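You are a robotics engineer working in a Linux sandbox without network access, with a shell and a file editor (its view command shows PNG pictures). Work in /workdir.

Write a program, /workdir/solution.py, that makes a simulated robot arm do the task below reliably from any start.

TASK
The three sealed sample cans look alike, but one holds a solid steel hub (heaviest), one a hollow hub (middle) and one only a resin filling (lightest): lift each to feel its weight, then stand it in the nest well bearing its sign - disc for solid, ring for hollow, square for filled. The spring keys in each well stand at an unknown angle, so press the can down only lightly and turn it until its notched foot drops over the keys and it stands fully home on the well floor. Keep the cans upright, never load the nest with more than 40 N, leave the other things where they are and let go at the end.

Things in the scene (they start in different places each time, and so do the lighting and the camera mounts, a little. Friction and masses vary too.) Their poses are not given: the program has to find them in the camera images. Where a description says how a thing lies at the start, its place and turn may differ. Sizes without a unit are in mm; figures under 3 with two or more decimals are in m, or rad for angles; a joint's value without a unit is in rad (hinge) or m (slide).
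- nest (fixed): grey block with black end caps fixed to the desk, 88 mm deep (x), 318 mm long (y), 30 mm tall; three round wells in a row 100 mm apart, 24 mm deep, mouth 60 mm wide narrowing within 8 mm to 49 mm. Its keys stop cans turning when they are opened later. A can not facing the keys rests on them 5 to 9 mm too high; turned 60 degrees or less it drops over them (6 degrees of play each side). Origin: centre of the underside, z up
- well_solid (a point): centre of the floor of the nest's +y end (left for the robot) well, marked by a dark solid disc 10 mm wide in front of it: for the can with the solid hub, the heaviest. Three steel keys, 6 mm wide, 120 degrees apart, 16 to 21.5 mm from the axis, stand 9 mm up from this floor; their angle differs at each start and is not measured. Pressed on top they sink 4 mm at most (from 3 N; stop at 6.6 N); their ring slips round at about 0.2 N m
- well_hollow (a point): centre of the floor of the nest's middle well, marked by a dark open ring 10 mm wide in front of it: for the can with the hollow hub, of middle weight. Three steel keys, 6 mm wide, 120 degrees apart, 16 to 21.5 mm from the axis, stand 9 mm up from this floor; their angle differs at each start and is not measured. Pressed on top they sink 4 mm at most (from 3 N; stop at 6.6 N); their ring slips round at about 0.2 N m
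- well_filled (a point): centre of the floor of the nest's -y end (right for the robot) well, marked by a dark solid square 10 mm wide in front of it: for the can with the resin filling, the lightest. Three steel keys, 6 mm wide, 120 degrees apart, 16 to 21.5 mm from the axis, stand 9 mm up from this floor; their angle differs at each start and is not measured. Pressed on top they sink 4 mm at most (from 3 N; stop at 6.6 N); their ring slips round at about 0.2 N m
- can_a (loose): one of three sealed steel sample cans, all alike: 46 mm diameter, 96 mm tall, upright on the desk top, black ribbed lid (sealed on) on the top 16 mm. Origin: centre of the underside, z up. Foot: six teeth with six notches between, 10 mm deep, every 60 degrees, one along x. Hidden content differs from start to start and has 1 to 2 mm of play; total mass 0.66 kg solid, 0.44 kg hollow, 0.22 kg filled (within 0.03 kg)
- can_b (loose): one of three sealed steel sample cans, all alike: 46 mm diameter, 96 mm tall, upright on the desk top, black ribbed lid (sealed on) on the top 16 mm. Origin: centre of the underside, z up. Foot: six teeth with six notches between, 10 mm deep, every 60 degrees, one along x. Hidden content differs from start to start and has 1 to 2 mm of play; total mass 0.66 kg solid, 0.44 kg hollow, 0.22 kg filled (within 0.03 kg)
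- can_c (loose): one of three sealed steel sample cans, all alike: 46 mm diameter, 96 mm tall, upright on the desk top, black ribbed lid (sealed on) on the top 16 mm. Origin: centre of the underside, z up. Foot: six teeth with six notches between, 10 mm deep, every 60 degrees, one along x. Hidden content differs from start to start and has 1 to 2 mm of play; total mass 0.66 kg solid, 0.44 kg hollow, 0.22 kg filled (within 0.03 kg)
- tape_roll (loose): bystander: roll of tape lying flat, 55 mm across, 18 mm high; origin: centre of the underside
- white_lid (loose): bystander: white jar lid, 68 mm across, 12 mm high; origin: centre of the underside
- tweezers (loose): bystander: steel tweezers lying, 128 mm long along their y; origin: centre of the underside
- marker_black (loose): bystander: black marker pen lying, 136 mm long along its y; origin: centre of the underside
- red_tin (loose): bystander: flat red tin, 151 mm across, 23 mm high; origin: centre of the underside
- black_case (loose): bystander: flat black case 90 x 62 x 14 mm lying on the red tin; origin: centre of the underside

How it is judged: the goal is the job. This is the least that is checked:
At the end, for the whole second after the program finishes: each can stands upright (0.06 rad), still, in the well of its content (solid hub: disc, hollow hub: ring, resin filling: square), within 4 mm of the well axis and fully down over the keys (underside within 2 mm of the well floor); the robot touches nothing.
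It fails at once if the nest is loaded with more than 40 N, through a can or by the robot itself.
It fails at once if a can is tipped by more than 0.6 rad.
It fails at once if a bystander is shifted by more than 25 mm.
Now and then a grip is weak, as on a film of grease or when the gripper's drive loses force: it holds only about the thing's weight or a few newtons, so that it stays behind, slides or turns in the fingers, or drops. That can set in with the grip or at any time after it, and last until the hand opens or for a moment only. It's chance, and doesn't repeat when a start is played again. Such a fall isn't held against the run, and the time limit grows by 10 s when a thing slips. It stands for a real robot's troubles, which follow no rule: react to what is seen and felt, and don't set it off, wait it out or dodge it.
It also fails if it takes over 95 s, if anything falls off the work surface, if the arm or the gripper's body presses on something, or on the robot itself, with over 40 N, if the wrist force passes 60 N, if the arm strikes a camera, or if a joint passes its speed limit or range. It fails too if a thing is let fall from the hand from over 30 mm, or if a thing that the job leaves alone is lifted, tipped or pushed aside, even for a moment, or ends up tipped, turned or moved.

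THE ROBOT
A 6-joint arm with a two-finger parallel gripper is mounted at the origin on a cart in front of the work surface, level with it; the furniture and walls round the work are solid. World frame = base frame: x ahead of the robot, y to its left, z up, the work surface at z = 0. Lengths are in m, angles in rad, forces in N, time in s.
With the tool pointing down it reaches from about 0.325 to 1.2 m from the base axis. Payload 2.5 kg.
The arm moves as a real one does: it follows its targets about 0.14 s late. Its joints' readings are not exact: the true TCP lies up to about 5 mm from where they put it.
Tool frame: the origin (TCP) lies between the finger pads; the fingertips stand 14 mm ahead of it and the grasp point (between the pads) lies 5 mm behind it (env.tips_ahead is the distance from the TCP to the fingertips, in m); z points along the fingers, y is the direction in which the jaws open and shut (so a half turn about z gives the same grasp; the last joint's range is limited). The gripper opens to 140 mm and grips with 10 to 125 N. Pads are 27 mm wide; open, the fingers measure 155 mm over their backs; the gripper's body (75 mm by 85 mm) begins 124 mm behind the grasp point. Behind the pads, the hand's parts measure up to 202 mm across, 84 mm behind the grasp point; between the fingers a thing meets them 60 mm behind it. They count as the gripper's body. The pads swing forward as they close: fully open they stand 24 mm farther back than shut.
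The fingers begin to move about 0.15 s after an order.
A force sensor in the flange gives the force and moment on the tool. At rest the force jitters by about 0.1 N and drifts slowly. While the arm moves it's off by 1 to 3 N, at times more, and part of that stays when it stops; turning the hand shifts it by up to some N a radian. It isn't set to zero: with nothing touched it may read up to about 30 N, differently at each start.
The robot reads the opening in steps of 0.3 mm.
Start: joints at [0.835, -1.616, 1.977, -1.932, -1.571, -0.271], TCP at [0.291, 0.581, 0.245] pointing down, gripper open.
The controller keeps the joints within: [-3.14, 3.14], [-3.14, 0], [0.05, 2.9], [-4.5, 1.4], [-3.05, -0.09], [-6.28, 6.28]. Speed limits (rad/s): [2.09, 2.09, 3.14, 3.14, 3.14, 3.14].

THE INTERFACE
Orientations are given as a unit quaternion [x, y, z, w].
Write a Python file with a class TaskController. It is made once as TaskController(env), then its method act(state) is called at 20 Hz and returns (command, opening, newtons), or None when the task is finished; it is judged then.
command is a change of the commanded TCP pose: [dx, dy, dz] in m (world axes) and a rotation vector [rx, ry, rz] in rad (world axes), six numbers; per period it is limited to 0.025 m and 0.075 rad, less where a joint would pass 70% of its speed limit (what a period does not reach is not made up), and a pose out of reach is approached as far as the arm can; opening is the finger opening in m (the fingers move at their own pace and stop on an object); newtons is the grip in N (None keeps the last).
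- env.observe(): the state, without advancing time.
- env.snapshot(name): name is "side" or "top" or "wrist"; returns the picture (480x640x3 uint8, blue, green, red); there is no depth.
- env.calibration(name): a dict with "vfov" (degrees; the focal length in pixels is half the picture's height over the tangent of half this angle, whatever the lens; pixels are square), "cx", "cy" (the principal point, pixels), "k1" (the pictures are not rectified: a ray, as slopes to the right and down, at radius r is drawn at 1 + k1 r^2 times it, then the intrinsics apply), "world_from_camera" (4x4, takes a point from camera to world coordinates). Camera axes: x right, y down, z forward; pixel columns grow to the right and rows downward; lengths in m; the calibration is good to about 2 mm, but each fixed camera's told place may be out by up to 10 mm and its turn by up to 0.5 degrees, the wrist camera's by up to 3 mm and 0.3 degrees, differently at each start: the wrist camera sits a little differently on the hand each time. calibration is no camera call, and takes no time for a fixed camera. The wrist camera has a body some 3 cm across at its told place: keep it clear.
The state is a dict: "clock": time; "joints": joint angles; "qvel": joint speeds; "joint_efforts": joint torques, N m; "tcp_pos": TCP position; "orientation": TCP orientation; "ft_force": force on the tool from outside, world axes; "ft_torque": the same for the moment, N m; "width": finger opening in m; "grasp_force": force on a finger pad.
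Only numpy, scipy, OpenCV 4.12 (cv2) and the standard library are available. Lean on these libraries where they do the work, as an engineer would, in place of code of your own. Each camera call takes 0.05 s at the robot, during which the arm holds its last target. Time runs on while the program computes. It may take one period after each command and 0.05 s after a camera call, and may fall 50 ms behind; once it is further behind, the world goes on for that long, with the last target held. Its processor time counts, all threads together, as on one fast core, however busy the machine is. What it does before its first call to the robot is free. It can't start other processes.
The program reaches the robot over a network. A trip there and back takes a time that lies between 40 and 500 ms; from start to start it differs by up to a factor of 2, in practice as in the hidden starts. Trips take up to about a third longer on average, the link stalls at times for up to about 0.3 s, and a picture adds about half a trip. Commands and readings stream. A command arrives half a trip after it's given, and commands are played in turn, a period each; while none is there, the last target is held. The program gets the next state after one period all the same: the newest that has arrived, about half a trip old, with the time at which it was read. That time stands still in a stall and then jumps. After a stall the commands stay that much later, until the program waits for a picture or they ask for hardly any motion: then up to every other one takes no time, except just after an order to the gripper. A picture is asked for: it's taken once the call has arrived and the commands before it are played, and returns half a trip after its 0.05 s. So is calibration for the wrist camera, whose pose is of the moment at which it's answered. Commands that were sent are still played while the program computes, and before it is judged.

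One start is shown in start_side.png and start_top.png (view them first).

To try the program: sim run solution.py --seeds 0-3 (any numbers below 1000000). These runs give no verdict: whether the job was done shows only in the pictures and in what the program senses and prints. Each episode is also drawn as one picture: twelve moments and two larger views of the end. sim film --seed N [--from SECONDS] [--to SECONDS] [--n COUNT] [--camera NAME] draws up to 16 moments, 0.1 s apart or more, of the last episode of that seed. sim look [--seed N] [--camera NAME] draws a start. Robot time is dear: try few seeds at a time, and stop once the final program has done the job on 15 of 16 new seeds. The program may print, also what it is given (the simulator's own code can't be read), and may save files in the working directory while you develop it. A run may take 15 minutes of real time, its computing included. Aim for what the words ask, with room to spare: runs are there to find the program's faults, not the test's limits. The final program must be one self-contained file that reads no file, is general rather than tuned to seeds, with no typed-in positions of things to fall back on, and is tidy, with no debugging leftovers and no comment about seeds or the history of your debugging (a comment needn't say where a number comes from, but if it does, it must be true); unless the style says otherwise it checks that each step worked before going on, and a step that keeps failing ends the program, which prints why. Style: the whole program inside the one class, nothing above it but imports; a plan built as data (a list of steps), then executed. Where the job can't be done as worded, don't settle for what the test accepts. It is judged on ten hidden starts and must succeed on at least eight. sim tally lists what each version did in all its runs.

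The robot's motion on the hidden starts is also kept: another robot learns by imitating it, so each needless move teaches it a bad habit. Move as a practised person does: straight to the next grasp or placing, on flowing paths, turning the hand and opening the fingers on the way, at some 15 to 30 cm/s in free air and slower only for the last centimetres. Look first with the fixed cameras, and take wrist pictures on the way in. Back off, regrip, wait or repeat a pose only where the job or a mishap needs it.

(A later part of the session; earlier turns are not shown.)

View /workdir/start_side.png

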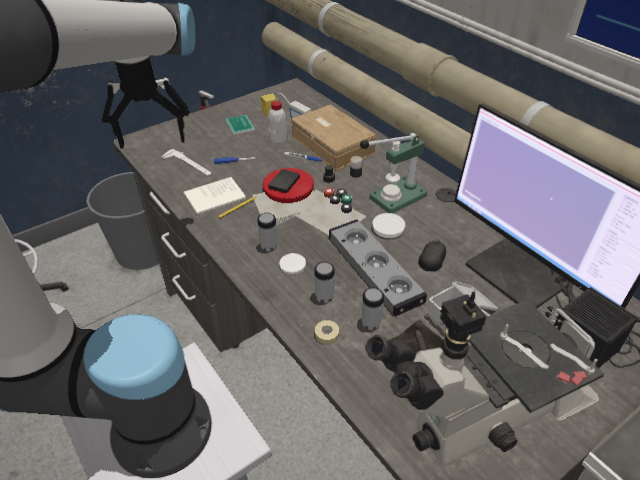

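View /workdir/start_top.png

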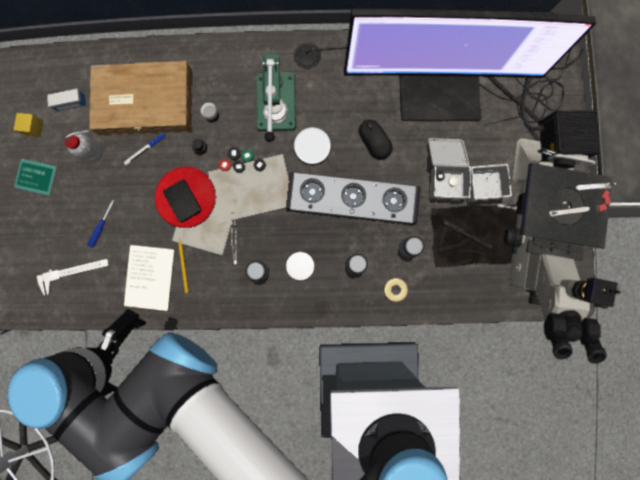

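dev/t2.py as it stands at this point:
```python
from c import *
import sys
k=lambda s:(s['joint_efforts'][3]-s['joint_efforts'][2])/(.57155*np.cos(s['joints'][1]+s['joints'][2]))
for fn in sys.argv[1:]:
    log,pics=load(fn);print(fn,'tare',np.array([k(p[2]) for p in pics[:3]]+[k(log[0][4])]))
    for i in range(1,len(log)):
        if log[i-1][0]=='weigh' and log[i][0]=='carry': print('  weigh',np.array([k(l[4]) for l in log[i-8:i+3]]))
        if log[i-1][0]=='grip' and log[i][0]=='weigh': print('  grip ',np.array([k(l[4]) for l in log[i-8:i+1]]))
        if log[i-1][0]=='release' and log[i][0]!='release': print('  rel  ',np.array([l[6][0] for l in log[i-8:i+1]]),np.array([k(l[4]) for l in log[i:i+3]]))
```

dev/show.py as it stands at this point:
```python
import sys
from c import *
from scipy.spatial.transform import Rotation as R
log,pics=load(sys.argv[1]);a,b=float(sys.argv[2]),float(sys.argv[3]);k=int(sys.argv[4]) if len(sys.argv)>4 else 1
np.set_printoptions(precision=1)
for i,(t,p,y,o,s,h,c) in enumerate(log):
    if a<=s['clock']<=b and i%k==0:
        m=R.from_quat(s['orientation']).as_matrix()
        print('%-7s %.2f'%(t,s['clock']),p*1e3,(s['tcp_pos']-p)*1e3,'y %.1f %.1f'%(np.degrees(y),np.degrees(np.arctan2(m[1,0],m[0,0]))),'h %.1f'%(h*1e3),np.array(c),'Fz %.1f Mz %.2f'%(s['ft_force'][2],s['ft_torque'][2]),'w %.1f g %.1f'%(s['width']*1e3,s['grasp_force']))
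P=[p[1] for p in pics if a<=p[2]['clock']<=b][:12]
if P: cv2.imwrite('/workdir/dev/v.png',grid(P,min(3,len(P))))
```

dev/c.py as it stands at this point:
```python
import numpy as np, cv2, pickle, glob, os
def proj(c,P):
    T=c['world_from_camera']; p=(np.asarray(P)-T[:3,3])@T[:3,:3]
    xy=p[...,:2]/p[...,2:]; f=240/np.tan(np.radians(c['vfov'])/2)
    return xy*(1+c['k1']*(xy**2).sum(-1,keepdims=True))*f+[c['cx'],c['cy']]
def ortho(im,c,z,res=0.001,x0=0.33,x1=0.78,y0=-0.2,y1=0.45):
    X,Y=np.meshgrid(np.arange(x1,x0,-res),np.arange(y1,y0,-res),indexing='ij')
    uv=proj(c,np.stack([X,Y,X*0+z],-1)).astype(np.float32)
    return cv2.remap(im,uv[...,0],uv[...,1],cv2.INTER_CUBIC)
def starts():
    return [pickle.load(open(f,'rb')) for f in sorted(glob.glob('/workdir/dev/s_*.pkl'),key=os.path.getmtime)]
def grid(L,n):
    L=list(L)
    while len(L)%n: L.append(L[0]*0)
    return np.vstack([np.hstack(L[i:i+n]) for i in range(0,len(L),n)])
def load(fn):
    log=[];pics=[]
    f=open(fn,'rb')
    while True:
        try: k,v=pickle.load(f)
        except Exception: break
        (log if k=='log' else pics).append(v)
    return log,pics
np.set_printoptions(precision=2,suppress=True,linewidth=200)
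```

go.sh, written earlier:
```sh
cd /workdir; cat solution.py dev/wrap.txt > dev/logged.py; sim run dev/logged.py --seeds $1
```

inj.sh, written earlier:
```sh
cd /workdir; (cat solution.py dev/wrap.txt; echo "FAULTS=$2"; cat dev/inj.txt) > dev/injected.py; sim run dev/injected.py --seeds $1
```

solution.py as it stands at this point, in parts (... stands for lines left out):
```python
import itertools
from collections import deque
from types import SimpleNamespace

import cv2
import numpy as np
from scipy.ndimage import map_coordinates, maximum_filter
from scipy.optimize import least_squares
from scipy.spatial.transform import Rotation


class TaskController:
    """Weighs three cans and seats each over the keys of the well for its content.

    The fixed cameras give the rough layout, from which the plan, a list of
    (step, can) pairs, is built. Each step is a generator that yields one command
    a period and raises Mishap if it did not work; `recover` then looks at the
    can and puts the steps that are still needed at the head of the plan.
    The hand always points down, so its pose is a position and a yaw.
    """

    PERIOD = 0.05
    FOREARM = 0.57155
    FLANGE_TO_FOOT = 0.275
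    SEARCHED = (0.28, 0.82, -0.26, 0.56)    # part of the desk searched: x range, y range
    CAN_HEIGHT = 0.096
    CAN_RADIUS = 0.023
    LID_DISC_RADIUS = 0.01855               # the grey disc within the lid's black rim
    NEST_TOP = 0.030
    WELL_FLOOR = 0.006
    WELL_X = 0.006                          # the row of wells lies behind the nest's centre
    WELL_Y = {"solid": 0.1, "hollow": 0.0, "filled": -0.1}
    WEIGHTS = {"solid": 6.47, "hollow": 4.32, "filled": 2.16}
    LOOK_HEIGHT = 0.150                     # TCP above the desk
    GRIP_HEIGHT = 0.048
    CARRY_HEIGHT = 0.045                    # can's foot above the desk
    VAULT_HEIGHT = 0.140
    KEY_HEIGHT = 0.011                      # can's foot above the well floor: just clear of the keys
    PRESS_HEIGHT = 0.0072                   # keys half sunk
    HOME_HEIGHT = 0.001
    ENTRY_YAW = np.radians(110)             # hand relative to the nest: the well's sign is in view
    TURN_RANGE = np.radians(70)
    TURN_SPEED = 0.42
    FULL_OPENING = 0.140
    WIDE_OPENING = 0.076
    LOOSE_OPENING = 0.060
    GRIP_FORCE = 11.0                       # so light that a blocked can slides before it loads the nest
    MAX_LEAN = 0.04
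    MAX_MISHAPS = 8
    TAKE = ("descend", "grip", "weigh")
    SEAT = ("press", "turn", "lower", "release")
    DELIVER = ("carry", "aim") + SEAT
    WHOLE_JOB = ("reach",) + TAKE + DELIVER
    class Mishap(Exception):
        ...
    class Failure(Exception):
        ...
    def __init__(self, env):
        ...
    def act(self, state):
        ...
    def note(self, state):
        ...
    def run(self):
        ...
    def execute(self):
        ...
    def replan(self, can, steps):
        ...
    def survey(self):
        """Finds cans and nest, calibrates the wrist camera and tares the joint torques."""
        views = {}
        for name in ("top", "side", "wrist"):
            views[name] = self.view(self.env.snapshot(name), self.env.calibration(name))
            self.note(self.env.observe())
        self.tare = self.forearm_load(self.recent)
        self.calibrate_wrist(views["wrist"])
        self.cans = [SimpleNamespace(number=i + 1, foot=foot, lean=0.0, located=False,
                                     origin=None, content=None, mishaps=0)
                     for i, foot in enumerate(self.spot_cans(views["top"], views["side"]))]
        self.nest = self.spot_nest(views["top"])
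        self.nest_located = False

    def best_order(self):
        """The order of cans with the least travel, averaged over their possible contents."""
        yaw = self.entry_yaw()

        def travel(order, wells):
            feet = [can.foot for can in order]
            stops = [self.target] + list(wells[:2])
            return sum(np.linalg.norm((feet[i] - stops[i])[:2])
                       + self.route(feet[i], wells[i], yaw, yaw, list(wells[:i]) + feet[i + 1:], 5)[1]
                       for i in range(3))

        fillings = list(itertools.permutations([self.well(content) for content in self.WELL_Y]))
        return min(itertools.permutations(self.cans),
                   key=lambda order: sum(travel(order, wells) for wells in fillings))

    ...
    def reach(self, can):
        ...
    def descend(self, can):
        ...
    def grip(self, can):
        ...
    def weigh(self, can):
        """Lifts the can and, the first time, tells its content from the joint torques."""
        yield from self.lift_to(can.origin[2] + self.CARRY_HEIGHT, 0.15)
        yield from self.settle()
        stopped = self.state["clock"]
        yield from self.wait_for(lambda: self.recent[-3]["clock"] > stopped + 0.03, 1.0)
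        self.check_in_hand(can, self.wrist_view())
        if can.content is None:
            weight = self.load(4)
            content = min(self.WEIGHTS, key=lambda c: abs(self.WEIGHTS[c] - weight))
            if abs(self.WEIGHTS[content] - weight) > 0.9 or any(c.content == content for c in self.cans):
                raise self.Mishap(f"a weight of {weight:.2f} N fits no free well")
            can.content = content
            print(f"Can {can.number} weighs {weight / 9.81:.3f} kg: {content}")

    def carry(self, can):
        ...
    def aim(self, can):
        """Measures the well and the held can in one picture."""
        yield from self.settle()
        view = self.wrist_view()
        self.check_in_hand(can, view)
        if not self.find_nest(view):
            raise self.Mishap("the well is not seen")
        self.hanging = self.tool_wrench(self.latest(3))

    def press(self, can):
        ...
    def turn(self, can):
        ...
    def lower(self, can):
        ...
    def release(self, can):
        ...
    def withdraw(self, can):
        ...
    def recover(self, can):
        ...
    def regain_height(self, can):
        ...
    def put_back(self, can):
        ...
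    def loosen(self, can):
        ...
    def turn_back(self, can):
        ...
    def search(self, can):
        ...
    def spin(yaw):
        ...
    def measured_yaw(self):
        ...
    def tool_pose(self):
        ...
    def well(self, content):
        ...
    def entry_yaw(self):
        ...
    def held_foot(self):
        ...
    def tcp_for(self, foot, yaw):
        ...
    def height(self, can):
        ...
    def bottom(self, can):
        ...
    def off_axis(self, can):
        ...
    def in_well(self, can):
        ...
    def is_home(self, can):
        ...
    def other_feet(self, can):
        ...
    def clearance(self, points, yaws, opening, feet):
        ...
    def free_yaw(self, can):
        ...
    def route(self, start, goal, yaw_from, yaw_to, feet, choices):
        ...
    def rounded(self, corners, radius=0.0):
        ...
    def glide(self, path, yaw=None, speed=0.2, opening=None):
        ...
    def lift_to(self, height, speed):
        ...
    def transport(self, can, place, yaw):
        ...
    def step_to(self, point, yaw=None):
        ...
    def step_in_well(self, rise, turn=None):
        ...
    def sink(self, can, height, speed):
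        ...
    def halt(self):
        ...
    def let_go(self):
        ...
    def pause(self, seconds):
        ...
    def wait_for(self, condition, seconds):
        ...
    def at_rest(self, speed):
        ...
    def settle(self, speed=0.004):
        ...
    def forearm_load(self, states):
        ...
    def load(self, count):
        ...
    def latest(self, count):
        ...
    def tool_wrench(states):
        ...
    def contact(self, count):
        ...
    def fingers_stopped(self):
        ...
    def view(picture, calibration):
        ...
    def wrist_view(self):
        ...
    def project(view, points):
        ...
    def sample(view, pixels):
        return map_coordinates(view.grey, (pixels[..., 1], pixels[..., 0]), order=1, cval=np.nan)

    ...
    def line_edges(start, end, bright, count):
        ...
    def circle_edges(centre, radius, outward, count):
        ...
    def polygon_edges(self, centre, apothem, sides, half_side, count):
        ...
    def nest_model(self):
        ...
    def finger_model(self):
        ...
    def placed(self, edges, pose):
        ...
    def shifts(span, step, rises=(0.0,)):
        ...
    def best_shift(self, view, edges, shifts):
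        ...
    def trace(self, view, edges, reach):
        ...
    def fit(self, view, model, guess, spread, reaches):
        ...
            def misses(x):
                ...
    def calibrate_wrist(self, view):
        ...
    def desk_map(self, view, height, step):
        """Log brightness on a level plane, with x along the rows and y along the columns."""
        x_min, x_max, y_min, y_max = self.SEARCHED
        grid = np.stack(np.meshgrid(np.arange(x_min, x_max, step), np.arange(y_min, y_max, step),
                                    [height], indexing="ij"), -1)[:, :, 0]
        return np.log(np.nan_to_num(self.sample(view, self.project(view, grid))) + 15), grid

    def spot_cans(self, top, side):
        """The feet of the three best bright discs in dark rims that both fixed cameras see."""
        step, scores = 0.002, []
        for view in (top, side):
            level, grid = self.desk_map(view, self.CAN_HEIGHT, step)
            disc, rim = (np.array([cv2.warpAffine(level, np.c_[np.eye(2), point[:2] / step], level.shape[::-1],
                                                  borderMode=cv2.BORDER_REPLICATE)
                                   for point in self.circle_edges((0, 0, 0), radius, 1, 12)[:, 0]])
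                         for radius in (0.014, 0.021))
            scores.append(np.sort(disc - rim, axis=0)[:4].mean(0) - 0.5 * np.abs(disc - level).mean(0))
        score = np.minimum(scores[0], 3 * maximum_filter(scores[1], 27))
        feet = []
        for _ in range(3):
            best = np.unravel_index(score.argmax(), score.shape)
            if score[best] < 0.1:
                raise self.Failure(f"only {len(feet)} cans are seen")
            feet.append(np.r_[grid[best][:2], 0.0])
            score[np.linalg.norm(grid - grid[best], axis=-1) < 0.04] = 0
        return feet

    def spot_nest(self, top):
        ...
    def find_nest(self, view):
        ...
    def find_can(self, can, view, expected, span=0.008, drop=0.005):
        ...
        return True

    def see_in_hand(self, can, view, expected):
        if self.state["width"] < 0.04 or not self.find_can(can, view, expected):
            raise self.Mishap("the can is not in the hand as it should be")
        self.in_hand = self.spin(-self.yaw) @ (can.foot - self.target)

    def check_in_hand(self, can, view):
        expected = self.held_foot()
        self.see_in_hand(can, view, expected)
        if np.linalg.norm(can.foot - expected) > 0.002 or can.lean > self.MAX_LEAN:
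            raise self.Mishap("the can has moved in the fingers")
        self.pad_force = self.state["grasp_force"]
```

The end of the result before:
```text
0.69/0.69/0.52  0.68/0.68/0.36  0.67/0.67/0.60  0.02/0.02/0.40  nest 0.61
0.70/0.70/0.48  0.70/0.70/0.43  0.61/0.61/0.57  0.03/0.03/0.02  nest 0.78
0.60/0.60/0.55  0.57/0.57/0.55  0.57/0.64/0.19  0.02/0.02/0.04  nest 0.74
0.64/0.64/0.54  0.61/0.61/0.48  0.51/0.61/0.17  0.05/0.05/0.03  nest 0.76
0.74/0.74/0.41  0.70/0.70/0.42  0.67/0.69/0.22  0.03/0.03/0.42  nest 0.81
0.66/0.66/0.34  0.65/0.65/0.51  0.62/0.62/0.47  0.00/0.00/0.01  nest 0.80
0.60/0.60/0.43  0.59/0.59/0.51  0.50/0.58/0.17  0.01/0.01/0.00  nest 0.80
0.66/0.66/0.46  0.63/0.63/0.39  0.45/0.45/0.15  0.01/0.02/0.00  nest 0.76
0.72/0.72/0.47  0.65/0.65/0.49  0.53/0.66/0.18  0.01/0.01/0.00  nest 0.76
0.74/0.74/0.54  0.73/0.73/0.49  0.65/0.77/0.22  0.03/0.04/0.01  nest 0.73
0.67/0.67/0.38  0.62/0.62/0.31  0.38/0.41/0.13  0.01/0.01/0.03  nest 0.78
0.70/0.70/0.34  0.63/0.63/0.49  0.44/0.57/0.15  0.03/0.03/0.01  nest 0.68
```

```bash
cd /workdir; python3 - <<'E'
s=open('solution.py').read()
def rep(a,b):
    global s
    assert s.count(a)==1,(s.count(a),a)
    s=s.replace(a,b)
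def between(a,b,new):
    global s
    i=s.index(a);j=s.index(b,i);s=s[:i]+new+s[j:]
between("        views = {}","    def best_order",'''        views = {}
        self.note(self.state)
        for name in ("top", "wrist"):
            picture = self.env.snapshot(name)
            self.note(self.env.observe())
            views[name] = self.view(picture, self.env.calibration(name))
            self.note(self.env.observe())
        self.calibrate_wrist(views["wrist"])
        self.cans = [SimpleNamespace(number=i + 1, foot=foot, lean=0.0, located=False,
                                     origin=None, content=None, mishaps=0)
                     for i, foot in enumerate(self.spot_cans(views["top"]))]
        self.nest, self.nest_located = self.spot_nest(views["top"]), False
        self.note(self.env.observe())
        self.tare = self.forearm_load(self.recent)

''')
rep("        self.note(self.state)\n","")
between("    def spot_cans","        feet = []",'''    def spot_cans(self, top):
        """The feet of the three cans, whose lids are even, bright discs in dark rims."""
        step = 0.002
        level, grid = self.desk_map(top, self.CAN_HEIGHT, step)
        disc, rim = (np.array([cv2.warpAffine(level, np.c_[np.eye(2), point[:2] / step], level.shape[::-1],
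                                              borderMode=cv2.BORDER_REPLICATE)
                               for point in self.circle_edges((0, 0, 0), radius, 1, 12)[:, 0]])
                     for radius in (0.014, 0.021))
        score = np.sort(disc - rim, axis=0)[:4].mean(0) - 0.5 * np.abs(disc - level).mean(0)
''')
rep("map_coordinates, maximum_filter","map_coordinates")
rep("The fixed cameras give the rough layout","The top camera gives the rough layout")
open('solution.py','w').write(s)
E
sed -i 's/return r\[0\],0.0462,r\[2\]/return r[0],(0.0462 if s.left<1500 else 0.075),r[2]/' dev/inj.txt
sh dev/inj.sh 10-11 "[('carry',21,999),('carry',12,2),('carry',5,2999)]"
```

```text
seed 10: ran (58.38 s, 0.32 s of it while the program computed)
  peaks (forces smoothed over 0.04 s; joint_speed as a share of its limit): {'wrist_N': 23.33, 'joint_speed': 0.34}
  printed:
    log /workdir/dev/logs/2041_24800.pkl
    Can 2 weighs 0.214 kg: filled
    INJECT carry 21 999 6.4
    6.8 s, can 2, carry: the pads feel a slip
       -> ('loosen',) foot [533.5 177.7  35.9] bottom 27.4 lean 0.150 [-10.4   0.5 -62.8] g 0.2
       -> ('descend', 'grip') foot [533.3 177.7  34.7] bottom 25.7 lean 0.166 [-10.4   0.5 -62.8] g 0.2
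    12.3 s, can 2, aim: the can has moved in the fingers
       -> ('put_back', 'loosen') foot [566.8  32.4  48.8] bottom 42.7 lean 0.043 [ -0.3  -0.2 -47.9] g 12.5
       -> ('descend', 'grip') foot [445.3 315.6   5.1] bottom -0.0 lean 0.000 [ -0.3  -0.2 -47.9] g 0.0
       nest True [ 2.6 -0.7 -0.1 -3.3]
       home True [-0.2  0.1] 0.3
    Can 3 weighs 0.650 kg: solid
    INJECT carry 12 2 30.6
    30.9 s, can 3, carry: the pads feel a slip
       -> ('loosen',) foot [518.  203.2   7. ] bottom -1.2 lean 0.156 [  1.1 -17.5 -91.7] g 21.8
       -> ('reach', 'descend') foot [519.  203.1   7.3] bottom -0.5 lean 0.136 [  1.1 -17.5 -91.7] g 0.5
       nest True [-1.4  0.5 -0.5  1.2]
       home True [-0.3 -0. ] 1.2
    Can 1 weighs 0.431 kg: hollow
    INJECT carry 5 2999 47.0
    47.2 s, can 1, carry: the pads feel a slip
       -> ('loosen',) foot [446.  -15.9   4.9] bottom 0.0 lean 0.000 [  6.1   4.9 -94.3] g 0.0
       -> ('descend', 'grip') foot [446.2 -15.1   5.2] bottom 0.3 lean 0.000 [  6.1   4.9 -94.3] g 0.0
    50.8 s, can 1, carry: the pads feel a slip
       -> ('regain_height', 'carry') foot [445.9 -15.   43.7] bottom 38.8 lean 0.000 [ -0.    0.2 -54.5] g 13.6
       nest True [ 0.7 -0.1  0.4 -1. ]
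       home True [-0.4 -0.1] 0.6
    Done: all three cans stand home in their wells.
seed 11: ran (50.04 s, 0.28 s of it while the program computed)
  peaks (forces smoothed over 0.04 s; joint_speed as a share of its limit): {'wrist_N': 24.57, 'joint_speed': 0.38}
  printed:
    log /workdir/dev/logs/4307_24800.pkl
    Can 2 weighs 0.614 kg: solid
    INJECT carry 21 999 6.5
    6.8 s, can 2, carry: the pads feel a slip
       -> ('loosen',) foot [602.3 215.7  36.2] bottom 29.2 lean 0.097 [ -7.2  -4.6 -62. ] g 8.7
       -> ('descend', 'grip') foot [602.1 215.9  35.6] bottom 27.8 lean 0.130 [ -7.2  -4.6 -62. ] g 0.1
    10.7 s, can 2, weigh: the hand has run into something
       -> ('loosen',) foot [601.2 215.2  35.3] bottom 30.5 lean 0.000 [ -0.5   0.6 -48.9] g 13.4
       -> ('descend', 'grip') foot [601.1 216.9  36. ] bottom 29.9 lean 0.060 [ -0.5   0.6 -48.9] g 0.0
       nest True [ 1.5  1.2 -0.1 -6.4]
       home True [-0.5 -0.2] 0.8
    Can 3 weighs 0.209 kg: filled
    INJECT carry 12 2 25.4
    25.7 s, can 3, carry: the pads feel a slip
       -> ('loosen',) foot [552.7  -8.3  34.9] bottom 30.5 lean 0.000 [ -0.2  -0.3 -63.2] g 10.9
       -> ('descend', 'grip') foot [552.3  -7.7  35.2] bottom 29.5 lean 0.055 [ -0.2  -0.3 -63.2] g 0.2
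       nest True [ 1.2 -0.4  0.2  0. ]
       home True [-0.8 -0.5] 0.8
    Can 1 weighs 0.433 kg: hollow
    INJECT carry 5 2999 38.9
    39.1 s, can 1, carry: the pads feel a slip
       -> ('loosen',) foot [483.1 165.    4.7] bottom 0.3 lean 0.000 [ -5.1  -5.6 -93.1] g 0.0
       -> ('descend', 'grip') foot [483.  165.    4.7] bottom 0.3 lean 0.000 [ -5.1  -5.6 -93.1] g 0.0
       nest True [-0.6  0.3  0.1 -0.2]
       home True [-0.2 -0.7] 0.9
    Done: all three cans stand home in their wells.
seed 10 drawn, picture: /workdir/pics/film_34_10.png
seed 11 drawn, picture: /workdir/pics/film_34_11.png
2 run
```

```bash
cd /workdir; python3 - <<'E'
s=open('solution.py').read()
def rep(a,b):
    global s
    assert s.count(a)==1,(s.count(a),a)
    s=s.replace(a,b)
rep("self.check_in_hand(can, self.wrist_view())","self.check_in_hand(can, self.wrist_view(), 0.002, self.MAX_LEAN)")
rep("        self.check_in_hand(can, view)\n","        self.check_in_hand(can, view, 0.006, 2 * self.MAX_LEAN)\n")
rep("def check_in_hand(self, can, view):\n",'def check_in_hand(self, can, view, max_shift, max_lean):\n        """Sees that the hanging can has stayed put, and from then on watches the pads."""\n')
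rep("expected) > 0.002 or can.lean > self.MAX_LEAN:","expected) > max_shift or can.lean > max_lean:")
open('solution.py','w').write(s)
E
sed -n 1,470p solution.py
```

```bash
cd /workdir; sh dev/go.sh 20-25 | grep -v -E "drawn|printed"
```

```text
import itertools
from collections import deque
from types import SimpleNamespace

import cv2
import numpy as np
from scipy.ndimage import map_coordinates
from scipy.optimize import least_squares
from scipy.spatial.transform import Rotation


class TaskController:
    """Weighs three cans and seats each over the keys of the well for its content.

    The top camera gives the rough layout, from which the plan, a list of
    (step, can) pairs, is built. Each step is a generator that yields one command
    a period and raises Mishap if it did not work; `recover` then looks at the
    can and puts the steps that are still needed at the head of the plan.
    The hand always points down, so its pose is a position and a yaw.
    """

    PERIOD = 0.05
    FOREARM = 0.57155
    FLANGE_TO_FOOT = 0.275
    SEARCHED = (0.28, 0.82, -0.26, 0.56)    # part of the desk searched: x range, y range

    CAN_HEIGHT = 0.096
    CAN_RADIUS = 0.023
    LID_DISC_RADIUS = 0.01855               # the grey disc within the lid's black rim
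    NEST_TOP = 0.030
    WELL_FLOOR = 0.006
    WELL_X = 0.006                          # the row of wells lies behind the nest's centre
    WELL_Y = {"solid": 0.1, "hollow": 0.0, "filled": -0.1}
    WEIGHTS = {"solid": 6.47, "hollow": 4.32, "filled": 2.16}

    LOOK_HEIGHT = 0.150                     # TCP above the desk
    GRIP_HEIGHT = 0.048
    CARRY_HEIGHT = 0.045                    # can's foot above the desk
    VAULT_HEIGHT = 0.140
    KEY_HEIGHT = 0.011                      # can's foot above the well floor: just clear of the keys
    PRESS_HEIGHT = 0.0072                   # keys half sunk
    HOME_HEIGHT = 0.001
    ENTRY_YAW = np.radians(110)             # hand relative to the nest: the well's sign is in view
    TURN_RANGE = np.radians(70)
    TURN_SPEED = 0.42

    FULL_OPENING = 0.140
    WIDE_OPENING = 0.076
    LOOSE_OPENING = 0.060
    GRIP_FORCE = 11.0                       # so light that a blocked can slides before it loads the nest
    MAX_LEAN = 0.04
    MAX_MISHAPS = 8

    TAKE = ("descend", "grip", "weigh")
    SEAT = ("press", "turn", "lower", "release")
    DELIVER = ("carry", "aim") + SEAT
    WHOLE_JOB = ("reach",) + TAKE + DELIVER

    class Mishap(Exception):
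        """A step did not work; another try may."""

    class Failure(Exception):
        """The job cannot go on."""

    # ------------------------------------------------------------------ the plan

    def __init__(self, env):
        self.nest_edges = self.nest_model()
        self.lid_edges = self.circle_edges((0, 0, 0), self.LID_DISC_RADIUS, -1, 48)
        self.env = env
        self.state = env.observe()
        self.recent = deque(maxlen=6)
        self.target = np.array(self.state["tcp_pos"], float)
        self.yaw = self.measured_yaw()
        self.opening = self.state["width"]
        self.in_hand = np.array([0.0, 0.0, -self.GRIP_HEIGHT])  # the can's foot, from the target
        self.pad_force = None               # watched while the can hangs free: a slip changes it
        self.script = self.run()

    def act(self, state):
        self.note(state)
        command = next(self.script, None)
        return None if command is None else (command, self.opening, self.GRIP_FORCE)

    def note(self, state):
        if not self.recent or state["clock"] > self.recent[-1]["clock"]:
            self.recent.append(state)
        self.state = self.recent[-1]

    def run(self):
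        try:
            self.survey()
            self.plan = [(step, can) for can in self.best_order() for step in self.WHOLE_JOB]
            self.plan.append(("withdraw", self.plan[-1][1]))
            yield from self.execute()
            print("Done: all three cans stand home in their wells.")
        except self.Failure as reason:
            print(f"Stopped: {reason}")

    def execute(self):
        while self.plan:
            step, can = self.plan.pop(0)
            try:
                yield from getattr(self, step)(can)
            except self.Mishap as reason:
                print(f"{self.state['clock']:.1f} s, can {can.number}, {step}: {reason}")
                can.mishaps += 1
                if can.mishaps > self.MAX_MISHAPS:
                    raise self.Failure(f"can {can.number} keeps failing, last at {step}: {reason}")
                self.replan(can, ("recover",))

    def replan(self, can, steps):
        """Replaces what is left to do for this can."""
        rest = [(step, other) for step, other in self.plan
                if other is not can or step == "withdraw"]
        self.plan = [(step, can) for step in steps] + rest

    def survey(self):
        """Finds cans and nest, calibrates the wrist camera and tares the joint torques."""
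        views = {}
        for name in ("top", "wrist"):
            picture = self.env.snapshot(name)
            self.note(self.env.observe())
            views[name] = self.view(picture, self.env.calibration(name))
            self.note(self.env.observe())
        self.calibrate_wrist(views["wrist"])
        self.cans = [SimpleNamespace(number=i + 1, foot=foot, lean=0.0, located=False,
                                     origin=None, content=None, mishaps=0)
                     for i, foot in enumerate(self.spot_cans(views["top"]))]
        self.nest, self.nest_located = self.spot_nest(views["top"]), False
        self.note(self.env.observe())
        self.tare = self.forearm_load(self.recent)

    def best_order(self):
        """The order of cans with the least travel, averaged over their possible contents."""
        yaw = self.entry_yaw()

        def travel(order, wells):
            feet = [can.foot for can in order]
            stops = [self.target] + list(wells[:2])
            return sum(np.linalg.norm((feet[i] - stops[i])[:2])
                       + self.route(feet[i], wells[i], yaw, yaw, list(wells[:i]) + feet[i + 1:], 5)[1]
                       for i in range(3))

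        fillings = list(itertools.permutations([self.well(content) for content in self.WELL_Y]))
        return min(itertools.permutations(self.cans),
                   key=lambda order: sum(travel(order, wells) for wells in fillings))

    # ------------------------------------------------------------------ the steps

    def reach(self, can):
        """Flies to a point above the can and takes a close look at it."""
        above = can.foot + (0, 0, self.LOOK_HEIGHT)
        corners = [above]
        if self.target[2] < above[2] - 0.005:
            corners.insert(0, np.r_[self.target[:2], above[2] + 0.015])
        yield from self.glide(self.rounded(corners, 0.035), self.free_yaw(can), 0.28, self.WIDE_OPENING)
        yield from self.settle(0.03)
        seen_at = can.foot
        if not self.find_can(can, self.wrist_view(), seen_at, 0.026):
            raise self.Mishap("the can is not where it was seen")
        if not can.located:
            # The top camera's error is much the same for everything it saw.
            can.located = True
            for other in self.cans:
                if not other.located:
                    other.foot = other.foot + can.foot - seen_at
            if not self.nest_located:
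                self.nest[:3] += can.foot - seen_at

    def descend(self, can):
        goal = can.foot + (0, 0, self.GRIP_HEIGHT)
        corner = np.r_[goal[:2], max(goal[2], self.target[2] - 0.03)]
        yield from self.glide(self.rounded([corner, goal], 0.02))

    def grip(self, can):
        """Closes the fingers and sees how the can sits between them."""
        yield from self.pause(0.05)
        self.opening = 0.0
        yield from self.wait_for(self.fingers_stopped, 2.0)
        self.see_in_hand(can, self.wrist_view(), can.foot)
        if can.origin is None:
            can.origin = can.foot           # its height is the desk's, as the wrist camera sees it
        if self.state["grasp_force"] < 0.8 * self.GRIP_FORCE:
            raise self.Mishap("the grip is weak")

    def weigh(self, can):
        """Lifts the can and, the first time, tells its content from the joint torques."""
        yield from self.lift_to(can.origin[2] + self.CARRY_HEIGHT, 0.15)
        yield from self.settle()
        stopped = self.state["clock"]
        yield from self.wait_for(lambda: self.recent[-3]["clock"] > stopped + 0.03, 1.0)
        self.check_in_hand(can, self.wrist_view(), 0.002, self.MAX_LEAN)
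        if can.content is None:
            weight = self.load(4)
            content = min(self.WEIGHTS, key=lambda c: abs(self.WEIGHTS[c] - weight))
            if abs(self.WEIGHTS[content] - weight) > 0.9 or any(c.content == content for c in self.cans):
                raise self.Mishap(f"a weight of {weight:.2f} N fits no free well")
            can.content = content
            print(f"Can {can.number} weighs {weight / 9.81:.3f} kg: {content}")

    def carry(self, can):
        yield from self.transport(can, self.well(can.content), self.entry_yaw())

    def aim(self, can):
        """Measures the well and the held can in one picture."""
        yield from self.settle()
        view = self.wrist_view()
        self.check_in_hand(can, view, 0.006, 2 * self.MAX_LEAN)
        if not self.find_nest(view):
            raise self.Mishap("the well is not seen")
        self.hanging = self.tool_wrench(self.latest(3))

    def press(self, can):
        """Lowers the can into the well until the keys, if they are in the way, are half sunk."""
        start = self.held_foot()
        mouth = np.r_[self.well(can.content)[:2], can.origin[2] + self.NEST_TOP + 0.003]
        mouth[2] = min(mouth[2], start[2])
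        steps = int(max((start[2] - mouth[2]) / 0.002, np.linalg.norm((mouth - start)[:2]) / 0.001)) + 1
        for part in np.arange(1, steps + 1) / steps:
            blend = np.r_[[np.sin(part * np.pi / 2)] * 2, part]
            yield from self.step_to(self.tcp_for(start + blend * (mouth - start), self.yaw))
        yield from self.sink(can, self.PRESS_HEIGHT, 0.03)
        yield from self.settle(0.008)

    def turn(self, can):
        """Turns the can about its axis until the keys spring up into its notches."""
        pressed = self.contact(2).press
        if pressed < 2.2:
            return
        last_yaw = self.yaw - self.TURN_RANGE
        levels, rate = deque([pressed] * 10, maxlen=10), 0.0
        while self.contact(2).press > np.median(levels) - 0.55 * min(pressed, 5):
            if self.yaw < last_yaw + 1e-6 and self.at_rest(0.01):
                raise self.Mishap("the can does not drop over the keys")
            levels.append(self.contact(1).press)
            rate = min(rate + 0.15, self.TURN_SPEED)
            yield from self.step_in_well(0.0, max(-rate * self.PERIOD, last_yaw - self.yaw))

    def lower(self, can):
        yield from self.sink(can, self.HOME_HEIGHT, 0.012)

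    def release(self, can):
        """Lets go and checks that the can stands home."""
        yield from self.let_go()
        if not self.find_can(can, self.wrist_view(), self.held_foot()) or not self.is_home(can):
            raise self.Mishap("the can does not stand home")

    def withdraw(self, can):
        yield from self.glide(self.rounded([np.r_[self.target[:2], can.foot[2] + self.LOOK_HEIGHT]]))

    # ------------------------------------------------------------------ the steps after a mishap

    def recover(self, can):
        """Stops, sees what has become of the can, and plans the rest from there."""
        self.pad_force = None
        yield from self.halt()
        closed = self.opening == 0
        if closed:
            can.foot = self.held_foot()
        if can.origin is None or not self.find_can(can, self.wrist_view(), can.foot, 0.024, 0.05):
            self.replan(can, ("search",))
            return
        self.in_hand = self.spin(-self.yaw) @ (can.foot - self.target)
        weight = self.WEIGHTS.get(can.content, min(self.WEIGHTS.values()))
        if self.in_well(can):
            borne = self.height(can) < self.KEY_HEIGHT
        else:
            borne = self.bottom(can) < 0.003 or self.load(2) < weight - 1.0
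        if borne or not closed or self.state["width"] < 0.04:
            self.replan(can, ("loosen",))
        elif self.in_well(can) and self.off_axis(can) < 0.002 and can.lean == 0:
            self.replan(can, self.SEAT)
        elif can.lean > self.MAX_LEAN or np.linalg.norm((can.foot - can.origin)[:2]) < 0.01:
            self.replan(can, ("put_back", "loosen"))
        else:
            self.pad_force = self.state["grasp_force"]
            self.replan(can, ("regain_height",) + self.DELIVER)

    def regain_height(self, can):
        if self.bottom(can) < self.CARRY_HEIGHT - 0.003:
            yield from self.lift_to(can.origin[2] + self.CARRY_HEIGHT, 0.08)

    def put_back(self, can):
        """Stands the can on the spot it came from, which is known to be flat and free."""
        if np.linalg.norm((can.foot - can.origin)[:2]) >= 0.01:
            yield from self.regain_height(can)
            yield from self.transport(can, can.origin, self.yaw)
        yield from self.lift_to(can.origin[2] + self.CAN_RADIUS * np.sin(can.lean) + 0.001, 0.06)
        can.foot = self.held_foot()

    def loosen(self, can):
        """Opens the fingers round the standing can, for a fresh grip unless it is home."""
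        yield from self.let_go()
        if can.lean > self.MAX_LEAN:
            yield from self.pause(0.6)      # while it rocks upright
        view = self.wrist_view()
        if self.off_axis(can) < 0.015:
            self.find_nest(view)
        if not self.find_can(can, view, can.foot, 0.024, 0.015):
            self.replan(can, ("search",))
        elif self.is_home(can):
            self.replan(can, ())
        elif np.linalg.norm((can.foot - self.target)[:2]) > 0.012:
            self.replan(can, self.WHOLE_JOB)
        elif self.in_well(can):
            self.replan(can, ("turn_back", "grip") + self.SEAT)
        else:
            self.replan(can, self.TAKE + self.DELIVER)

    def turn_back(self, can):
        """Brings the open hand to where it has the whole turn ahead, and tares the force sensor."""
        yield from self.glide(self.rounded([can.foot + (0, 0, self.GRIP_HEIGHT)]), self.entry_yaw(), 0.1)
        yield from self.settle(0.008)
        self.hanging = self.tool_wrench(self.latest(2))
        self.hanging[2] += self.WEIGHTS[can.content]

    def search(self, can):
        """Looks for a lost can from higher up, first setting down whatever hangs in the hand."""
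        if can.origin is not None and self.opening == 0 and self.load(2) > 1.5:
            yield from self.put_back(can)
        yield from self.let_go()
        height = self.nest[2] + 0.24
        corners = [np.r_[self.target[:2], height], np.r_[can.foot[:2], height]]
        yield from self.glide(self.rounded(corners, 0.03), opening=self.FULL_OPENING)
        yield from self.wait_for(lambda: self.state["width"] > 0.13 and self.at_rest(0.01), 1.5)
        on_nest = np.r_[can.foot[:2], self.nest[2] + self.NEST_TOP]
        if not self.find_can(can, self.wrist_view(), on_nest, 0.08, self.NEST_TOP):
            raise self.Failure(f"can {can.number} is not seen standing near its last place")
        self.replan(can, () if self.is_home(can) else self.WHOLE_JOB)

    # ------------------------------------------------------------------ geometry

    @staticmethod
    def spin(yaw):
        return Rotation.from_rotvec((0, 0, yaw)).as_matrix()

    def measured_yaw(self):
        x_axis = Rotation.from_quat(self.state["orientation"]).as_matrix()[:, 0]
        return (np.arctan2(x_axis[1], x_axis[0]) + np.pi / 2) % (2 * np.pi) - np.pi / 2

    def tool_pose(self):
        pose = np.eye(4)
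        pose[:3, :3] = Rotation.from_quat(self.state["orientation"]).as_matrix()
        pose[:3, 3] = self.state["tcp_pos"]
        return pose

    def well(self, content):
        local = (self.WELL_X, self.WELL_Y[content], self.WELL_FLOOR)
        return self.nest[:3] + self.spin(self.nest[3]) @ local

    def entry_yaw(self):
        return self.nest[3] + self.ENTRY_YAW

    def held_foot(self):
        """Where the held can's foot is once the arm has reached its target."""
        return self.target + self.spin(self.yaw) @ self.in_hand

    def tcp_for(self, foot, yaw):
        return foot - self.spin(yaw) @ self.in_hand

    def height(self, can):
        """Of the held can's foot above the well floor."""
        return self.held_foot()[2] - can.origin[2] - self.WELL_FLOOR

    def bottom(self, can):
        """The height above the desk of the can's lowest point, as last seen."""
        return can.foot[2] - self.CAN_RADIUS * np.sin(can.lean) - can.origin[2]

    def off_axis(self, can):
        return np.inf if can.content is None else np.linalg.norm((can.foot - self.well(can.content))[:2])

    def in_well(self, can):
        return self.off_axis(can) < 0.008 and self.bottom(can) < self.NEST_TOP - 0.003

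    def is_home(self, can):
        return (self.off_axis(can) < 0.004 and can.lean < self.MAX_LEAN
                and -0.0015 < self.bottom(can) - self.WELL_FLOOR < 0.0025)

    def other_feet(self, can):
        return [other.foot for other in self.cans if other is not can]

    def clearance(self, points, yaws, opening, feet):
        """The gap between the hand at these poses and the nearest standing can."""
        jaws = np.stack([np.sin(yaws), -np.cos(yaws)], -1)
        half = opening / 2 + 0.002
        gap = np.full(np.broadcast_shapes(points.shape[:-1], np.shape(yaws)), 1.0)
        for foot in feet:
            offset = foot[:2] - points[..., :2]
            along = np.clip((offset * jaws).sum(-1, keepdims=True), -half, half)
            gap = np.minimum(gap, np.linalg.norm(offset - along * jaws, axis=-1) - 2 * self.CAN_RADIUS)
        return gap

    def free_yaw(self, can):
        """The yaw nearest to the entry yaw at which the open fingers clear the other cans."""
        turns = np.radians(np.arange(-90, 51, 5))
        gap = self.clearance(can.foot, self.entry_yaw() + turns, self.WIDE_OPENING, self.other_feet(can))
        return self.entry_yaw() + turns[np.argmax(np.minimum(gap, 0.02) - 0.002 * np.abs(turns))]

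    def route(self, start, goal, yaw_from, yaw_to, feet, choices):
        """The best of a family of curves that keep clear of the cans, and its cost.

        The curve is None if they all come too close.
        """
        t = np.linspace(0, 1, 40)[:, None]
        chord = goal - start
        across = np.array([-chord[1], chord[0], 0]) / max(np.linalg.norm(chord[:2]), 1e-6)
        bulges = np.linspace(-1, 1, choices)
        bulges = 0.2 * bulges * np.abs(bulges) ** 0.5
        first, second = (b.reshape(-1, 1, 1) for b in np.meshgrid(bulges, bulges))
        curves = start + t * chord + 3 * t * (1 - t) * ((1 - t) * first + t * second) * across
        yaws = yaw_from + t[:, 0] * (yaw_to - yaw_from)
        gap = self.clearance(curves, yaws, 2 * self.CAN_RADIUS, feet)
        behind_nest = ((curves - self.nest[:3]) @ self.spin(self.nest[3]))[..., 0].max(1) > 0.04
        sideways = np.abs(curves[..., 1] - self.nest[1]).max(1) > max(0.22, abs(start[1] - self.nest[1]) + 0.01)
        cost = np.linalg.norm(np.diff(curves, axis=1), axis=2).sum(1)
        cost += 20 * np.maximum(0.03 - gap, 0).mean(1)
        cost[(gap.min(1) < 0.012) | behind_nest | sideways] = np.inf
        best = np.argmin(cost)
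        if np.isinf(cost[best]):
            return None, np.linalg.norm(chord) + 0.4
        return curves[best], cost[best]

    # ------------------------------------------------------------------ motion

    def rounded(self, corners, radius=0.0):
        """A path from the present target through the corners, which are rounded off."""
        corners = [self.target] + list(corners)
        t = np.linspace(0, 1, 12)[:, None]
        path = [corners[0][None]]
        for before, corner, after in zip(corners, corners[1:], corners[2:]):
            ends = [corner + (p - corner) * min(0.5, radius / max(np.linalg.norm(p - corner), 1e-9))
                    for p in (before, after)]
            path.append((1 - t) ** 2 * ends[0] + 2 * t * (1 - t) * corner + t ** 2 * ends[1])
        return np.vstack(path + [corners[-1]])

    def glide(self, path, yaw=None, speed=0.2, opening=None):
        """Follows the path with smooth ramps, turning the hand and the fingers on the way."""
        yaw_from, yaw_to = self.yaw, self.yaw if yaw is None else yaw
        arc = np.r_[0, np.cumsum(np.linalg.norm(np.diff(path, axis=0), axis=1) + 1e-9)]
        ramp = np.clip(np.sqrt(arc[-1] / 0.5), 0.1, 0.45)
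        cruise = max(arc[-1] / speed, abs(yaw_to - yaw_from) / 0.9, 0.7 * ramp)
        pace = np.convolve(np.ones(int(np.ceil(cruise / self.PERIOD))),
                           np.hanning(int(ramp / self.PERIOD) + 2)[1:-1])
        reference = self.tool_wrench([self.state])
        limit = 18 if self.opening > 0 else 12
        for part in np.cumsum(pace) / pace.sum():
            point = np.array([np.interp(part * arc[-1], arc, axis) for axis in path.T])
            # Close to where it starts, the hand may still be round a can.
            if opening is not None and part * arc[-1] >= min(0.08, 0.9 * arc[-1]):
                self.opening = opening
            if np.linalg.norm((self.tool_wrench([self.state]) - reference)[:3]) > limit:
                raise self.Mishap("the hand has run into something")
            yield from self.step_to(point, yaw_from + part * (yaw_to - yaw_from))

    def lift_to(self, height, speed):
        """Moves the held can's foot straight up or down."""
        yield from self.glide(self.rounded([np.r_[self.target[:2], height - self.in_hand[2]]]), speed=speed)

    def transport(self, can, place, yaw):
        """Takes the can low round the other cans to above the place, or over them if there is no gap."""
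        start, goal = self.held_foot(), np.r_[place[:2], can.origin[2] + self.CARRY_HEIGHT]
        feet, _ = self.route(start, goal, self.yaw, yaw, self.other_feet(can), 13)
        if feet is None:
            top = can.origin[2] + self.VAULT_HEIGHT
            path = self.rounded([self.tcp_for(np.r_[start[:2], top], self.yaw),
                                 self.tcp_for(np.r_[goal[:2], top], yaw), self.tcp_for(goal, yaw)], 0.025)
        else:
            path = feet + np.linspace(self.target - start, self.tcp_for(goal, yaw) - goal, len(feet))
        yield from self.glide(path, yaw, 0.18)
```

```text
seed 20: ran (31.21 s, 0.11 s of it while the program computed)
  peaks (forces smoothed over 0.04 s; joint_speed as a share of its limit): {'wrist_N': 7.58, 'joint_speed': 0.36}
    log /workdir/dev/logs/6117_24935.pkl
    Can 2 weighs 0.428 kg: hollow
       nest True [-0.3  1.2  0.4 -9.9]
       home True [-0.3  0.1] 0.2
    Can 1 weighs 0.642 kg: solid
       nest True [-0.8  0.2  0.4 -0.3]
       home True [-0.2 -0.4] 0.8
    Can 3 weighs 0.196 kg: filled
       nest True [ 1.5 -0.3 -0.8  0.5]
       home True [ 0.  -0.9] 0.7
    Done: all three cans stand home in their wells.
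seed 21: ran (39.77 s, 0.16 s of it while the program computed)
  peaks (forces smoothed over 0.04 s; joint_speed as a share of its limit): {'wrist_N': 7.65, 'joint_speed': 0.34}
    log /workdir/dev/logs/3881_24935.pkl
    Can 3 weighs 0.419 kg: hollow
       nest True [-0.7  1.2  0.4 -2.3]
       home True [-0.4 -0.6] 0.3
    17.3 s, can 2, weigh: the can has moved in the fingers
       -> ('put_back', 'loosen') foot [419.6 164.7  46.6] bottom 42.6 lean 0.000 [ -0.9   0.2 -51.5] g 11.7
       -> ('descend', 'grip') foot [419.1 164.6   4.1] bottom 0.1 lean 0.000 [ -0.9   0.2 -51.5] g 0.0
    Can 2 weighs 0.194 kg: filled
       nest True [ 0.6 -0.5  0.1 -0.2]
       home True [-0.3 -0.3] 0.8
    Can 1 weighs 0.639 kg: solid
       nest True [-1.3  0.6 -0.2 -0.1]
       home True [ 0.2 -0.5] 0.9
    Done: all three cans stand home in their wells.
seed 22: ran (42.2 s, 0.1 s of it while the program computed)
  peaks (forces smoothed over 0.04 s; joint_speed as a share of its limit): {'wrist_N': 9.63, 'joint_speed': 0.39}
    log /workdir/dev/logs/2224_24935.pkl
    Can 1 weighs 0.214 kg: filled
       nest True [ 2.   1.4  1.1 -0.7]
       home True [-0.6 -0.1] 0.4
    Can 3 weighs 0.493 kg: hollow
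       nest True [-0.7  0.2  0.  -0.4]
       home True [-0.3 -0.8] 1.0
    27.6 s, can 2, weigh: the can is not in the hand as it should be
       -> ('loosen',) foot [438.2  -7.7   4.3] bottom 0.1 lean 0.000 [ -0.3  -0.1 -93.2] g 11.0
       -> ('descend', 'grip') foot [438.3  -7.7   4.1] bottom -0.1 lean 0.000 [ -0.3  -0.1 -93.2] g 0.0
    29.6 s, can 2, weigh: the hand has run into something
       -> ('loosen',) foot [438.1  -8.    4.2] bottom -0.1 lean 0.000 [ -0.2   0.2 -48.5] g 11.8
       -> ('descend', 'grip') foot [437.6  -7.6   4.1] bottom -0.1 lean 0.000 [ -0.2   0.2 -48.5] g 0.0
    Can 2 weighs 0.623 kg: solid
       nest True [-0.7  0.  -0.6  0.4]
       home True [-0.3 -1.2] 1.1
    Done: all three cans stand home in their wells.
seed 23: ran (33.07 s, 0.12 s of it while the program computed)
  peaks (forces smoothed over 0.04 s; joint_speed as a share of its limit): {'wrist_N': 7.72, 'joint_speed': 0.33}
    log /workdir/dev/logs/7298_24935.pkl
    Can 3 weighs 0.439 kg: hollow
       nest True [1.3 1.6 0.1 3.4]
       home True [-0.6  0.1] 0.8
    Can 2 weighs 0.218 kg: filled
       nest True [ 0.7 -0.3 -0.3 -0. ]
       home True [ 0.5 -0.4] 0.6
    Can 1 weighs 0.654 kg: solid
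       nest True [-1.3  0.5  0.2  0.4]
       home True [-0.2 -0.4] 1.5
    Done: all three cans stand home in their wells.
seed 24: ran (38.25 s, 0.1 s of it while the program computed)
  peaks (forces smoothed over 0.04 s; joint_speed as a share of its limit): {'wrist_N': 7.57, 'joint_speed': 0.39}
    log /workdir/dev/logs/672_24993.pkl
    Can 1 weighs 0.190 kg: filled
    6.1 s, can 1, carry: the pads feel a slip
       -> ('regain_height', 'carry') foot [526.6 186.8  46.1] bottom 41.4 lean 0.000 [ -0.5   0.1 -52.4] g 12.2
       nest True [ 1.1 -2.1  0.3 -8.3]
       home True [-0.2 -0.3] 0.7
    Can 2 weighs 0.431 kg: hollow
       nest True [-0.8  0.3  0.  -0.6]
       home True [-0.2 -0.8] 1.1
    Can 3 weighs 0.635 kg: solid
       nest True [-0.8  0.  -0.1 -0.1]
       home True [-0.1 -1.3] 1.3
    Done: all three cans stand home in their wells.
seed 25: ran (38.93 s, 0.12 s of it while the program computed)
  peaks (forces smoothed over 0.04 s; joint_speed as a share of its limit): {'wrist_N': 7.77, 'joint_speed': 0.37}
    log /workdir/dev/logs/840_24999.pkl
    5.4 s, can 2, weigh: the can has moved in the fingers
       -> ('put_back', 'loosen') foot [408.6 294.9  47.1] bottom 42.3 lean 0.000 [ -0.4   0.  -51.2] g 11.6
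       -> ('descend', 'grip') foot [408.5 294.9   4.7] bottom -0.1 lean 0.000 [ -0.4   0.  -51.2] g 0.0
    Can 2 weighs 0.209 kg: filled
       nest True [  1.   -1.8  -0.1 -10.4]
       home True [-0.1 -0.2] 0.4
    Can 1 weighs 0.438 kg: hollow
       nest True [-0.7  0.5  0.1 -0.3]
       home True [-0.3 -0.3] 0.9
    Can 3 weighs 0.655 kg: solid
       nest True [-0.8 -0.  -0.5 -0.1]
       home True [ 0.1 -0.3] 0.9
    Done: all three cans stand home in their wells.
6 run
```

```bash
cd /workdir/dev; python3 t2.py logs/2224_24935.pkl; python3 show.py logs/2224_24935.pkl 28.9 29.8| cut -c1-14,37-200; python3 -c "
from c import *
log,pics=load('logs/2224_24935.pkl')
k=lambda s:(s['joint_efforts'][3]-s['joint_efforts'][2])/(.57155*np.cos(s['joints'][1]+s['joints'][2]))
t=[p[2]['clock'] for p in pics if p[5]=='weigh'][1]
for l in log:
    s=l[4]
    if t-1<s['clock']<t+.3:print(l[0],'%.2f'%s['clock'],(s['tcp_pos']-l[1])*1e3,'%.2f %.2f %.2f'%(k(s),s['ft_force'][2],s['grasp_force']))
print([(p[2]['clock'],k(p[2])) for p in pics if p[5]=='weigh'])
"
```

```text
logs/2224_24935.pkl tare [75.23 75.37 75.36 75.38]
  grip  [85.07 82.48 79.85 77.47 76.5  75.86 75.1  73.77 73.95]
  weigh [76.85 77.05 77.05 77.05 77.05 77.05 77.05 77.42 77.62 77.46 77.41]
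  rel   [-0.08 -0.17 -0.12 -0.24  0.1  -0.07 -0.39  2.16  0.  ] [74.81 75.1  75.35]
  grip  [83.87 81.86 79.04 77.19 76.28 75.65 75.4  75.44 74.1 ]
  weigh [71.23 72.35 74.78 77.04 78.3  78.97 79.12 79.45 79.6  79.52 79.62]
  rel   [4.45 4.08 3.1  1.45 1.21 1.34 1.36 5.17 0.  ] [75.   75.18 75.33]
  grip  [83.79 81.41 78.88 77.19 76.13 75.58 75.29 73.1  74.58]
  grip  [73.09 76.53 81.87 83.53 81.45 78.55 77.03 70.86 70.14]
  grip  [74.35 74.52 75.67 75.95 75.73 75.43 75.14 71.39 74.29]
  weigh [72.89 74.26 76.84 79.02 80.41 81.11 80.96 81.34 81.6  81.23 81.61]
  rel   [-0.01  0.22  0.08  0.04  4.51  6.81  8.35  6.88  6.75] [74.93 75.17 75.28]
grip    28.93 0.  -0.   7.9] y 113.6 113.6 h -51.2 [ 4.6 -0.2 -0. ] Fz -10.3 Mz 0.24 w 59.9 g 0.0
grip    28.98 0.1  0.1  4.5] y 113.6 113.6 h -51.2 [ 4.1 -0.1 -0.1] Fz -10.8 Mz 0.24 w 59.9 g 0.0
grip    29.02 0.1  0.1  2.3] y 113.6 113.6 h -51.2 [ 4.8 -0.2 -0. ] Fz -10.1 Mz 0.25 w 59.9 g 0.0
grip    29.07 0.2  0.1  1.1] y 113.6 113.6 h -51.2 [ 4.9 -0.2  0. ] Fz -10.0 Mz 0.25 w 59.9 g 0.0
grip    29.12 0.1  0.1  0.6] y 113.6 113.6 h -51.2 [ 5.  -0.2 -0.1] Fz -9.9 Mz 0.25 w 54.1 g 0.0
grip    29.18 .  0.  0.3] y 113.6 113.6 h -51.2 [ 9.6 -0.7  1.1] Fz -5.3 Mz 0.28 w 45.6 g 12.2
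weigh   29.23 0.1 -0.  -0. ] y 113.6 113.6 h -5.7 [14.  -4.7  1.3] Fz -1.9 Mz 0.27 w 45.6 g 12.2
weigh   29.42 0.2 -0.1 -1.5] y 113.6 113.6 h -4.3 [14.1 -4.7  1.2] Fz -0.8 Mz 0.27 w 45.6 g 12.2
weigh   29.47 0.2 -0.1 -4.8] y 113.6 113.6 h -1.0 [13.8 -4.6  1.2] Fz -1.0 Mz 0.27 w 45.6 g 12.2
weigh   29.52 0.2 -0.1 -9.7] y 113.6 113.6 h 3.9 [ 9.5 -3.   0.9] Fz -5.4 Mz 0.27 w 45.6 g 12.0
recover 29.57 0.1  0.  -7.1] y 113.6 113.6 h 1.6 [-2.2  0.1 -0.4] Fz -17.1 Mz 0.24 w 45.6 g 11.8
recover 29.62 0.5  0.2 -3.8] y 113.6 113.6 h -0.8 [-3.3 -0.2  0.1] Fz -18.2 Mz 0.24 w 45.6 g 11.7
recover 29.67 0.6  0.3  0.8] y 113.6 113.6 h -3.2 [-2.8 -0.4  0.1] Fz -17.7 Mz 0.25 w 45.6 g 11.7
recover 29.70 0.5  0.2  4.8] y 113.6 113.6 h -5.5 [-0.4  0.  -0.1] Fz -15.3 Mz 0.25 w 45.6 g 11.7
recover 29.70 0.5  0.2  4.8] y 113.6 113.6 h -5.5 [-0.4  0.  -0.1] Fz -15.3 Mz 0.25 w 45.6 g 11.7
recover 29.70 0.5  0.2  4.8] y 113.6 113.6 h -5.5 [-0.4  0.  -0.1] Fz -15.3 Mz 0.25 w 45.6 g 11.7
weigh 16.15 [ -0.2    0.02 -15.75] 84.68 -15.17 11.29
weigh 16.19 [ -0.43   0.01 -21.49] 86.92 -15.99 11.30
weigh 16.25 [ -0.57  -0.01 -25.5 ] 88.00 -15.98 11.30
weigh 16.30 [ -0.64   0.   -28.07] 86.93 -15.76 11.30
weigh 16.35 [ -0.59   0.   -28.24] 84.28 -15.66 11.30
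weigh 16.40 [ -0.47  -0.01 -25.89] 81.82 -15.79 11.30
weigh 16.45 [ -0.36   0.01 -21.41] 79.11 -15.12 11.31
weigh 16.51 [ -0.22  -0.01 -14.92] 74.99 -13.81 11.31
weigh 16.55 [ -0.13   0.03 -10.56] 72.71 -13.97 11.32
weigh 16.61 [-0.03  0.02 -5.82] 71.23 -13.40 11.32
weigh 16.65 [-0.01  0.01 -3.53] 72.35 -13.68 11.32
weigh 16.70 [-0.09  0.03 -1.9 ] 74.78 -13.83 11.32
weigh 16.75 [-0.12 -0.   -1.02] 77.04 -14.04 11.32
weigh 16.80 [-0.23  0.03 -0.66] 78.30 -14.56 11.32
weigh 16.85 [-0.31  0.01 -0.49] 78.97 -14.53 11.32
weigh 16.90 [-0.29  0.03 -0.35] 79.12 -15.01 11.32
weigh 16.95 [-0.34  0.03 -0.34] 79.45 -14.82 11.32
carry 17.00 [-0.52  0.02 -0.33] 79.60 -14.84 11.32
carry 17.19 [-1.34  0.12 -0.33] 79.52 -14.82 13.69
carry 17.23 [-3.24  0.31 -0.3 ] 79.62 -14.60 13.69
carry 17.29 [-6.72  0.69 -0.32] 79.91 -14.54 13.69
carry 17.34 [-11.85   1.26  -0.34] 81.31 -14.44 13.69
carry 17.39 [-18.1    1.9   -0.37] 83.03 -14.86 13.69
[(5.2583, np.float64(77.07313304678306)), (17.1167, np.float64(82.01012724836)), (27.5667, np.float64(75.43266143340867)), (32.6, np.float64(81.46748657605822))]
```

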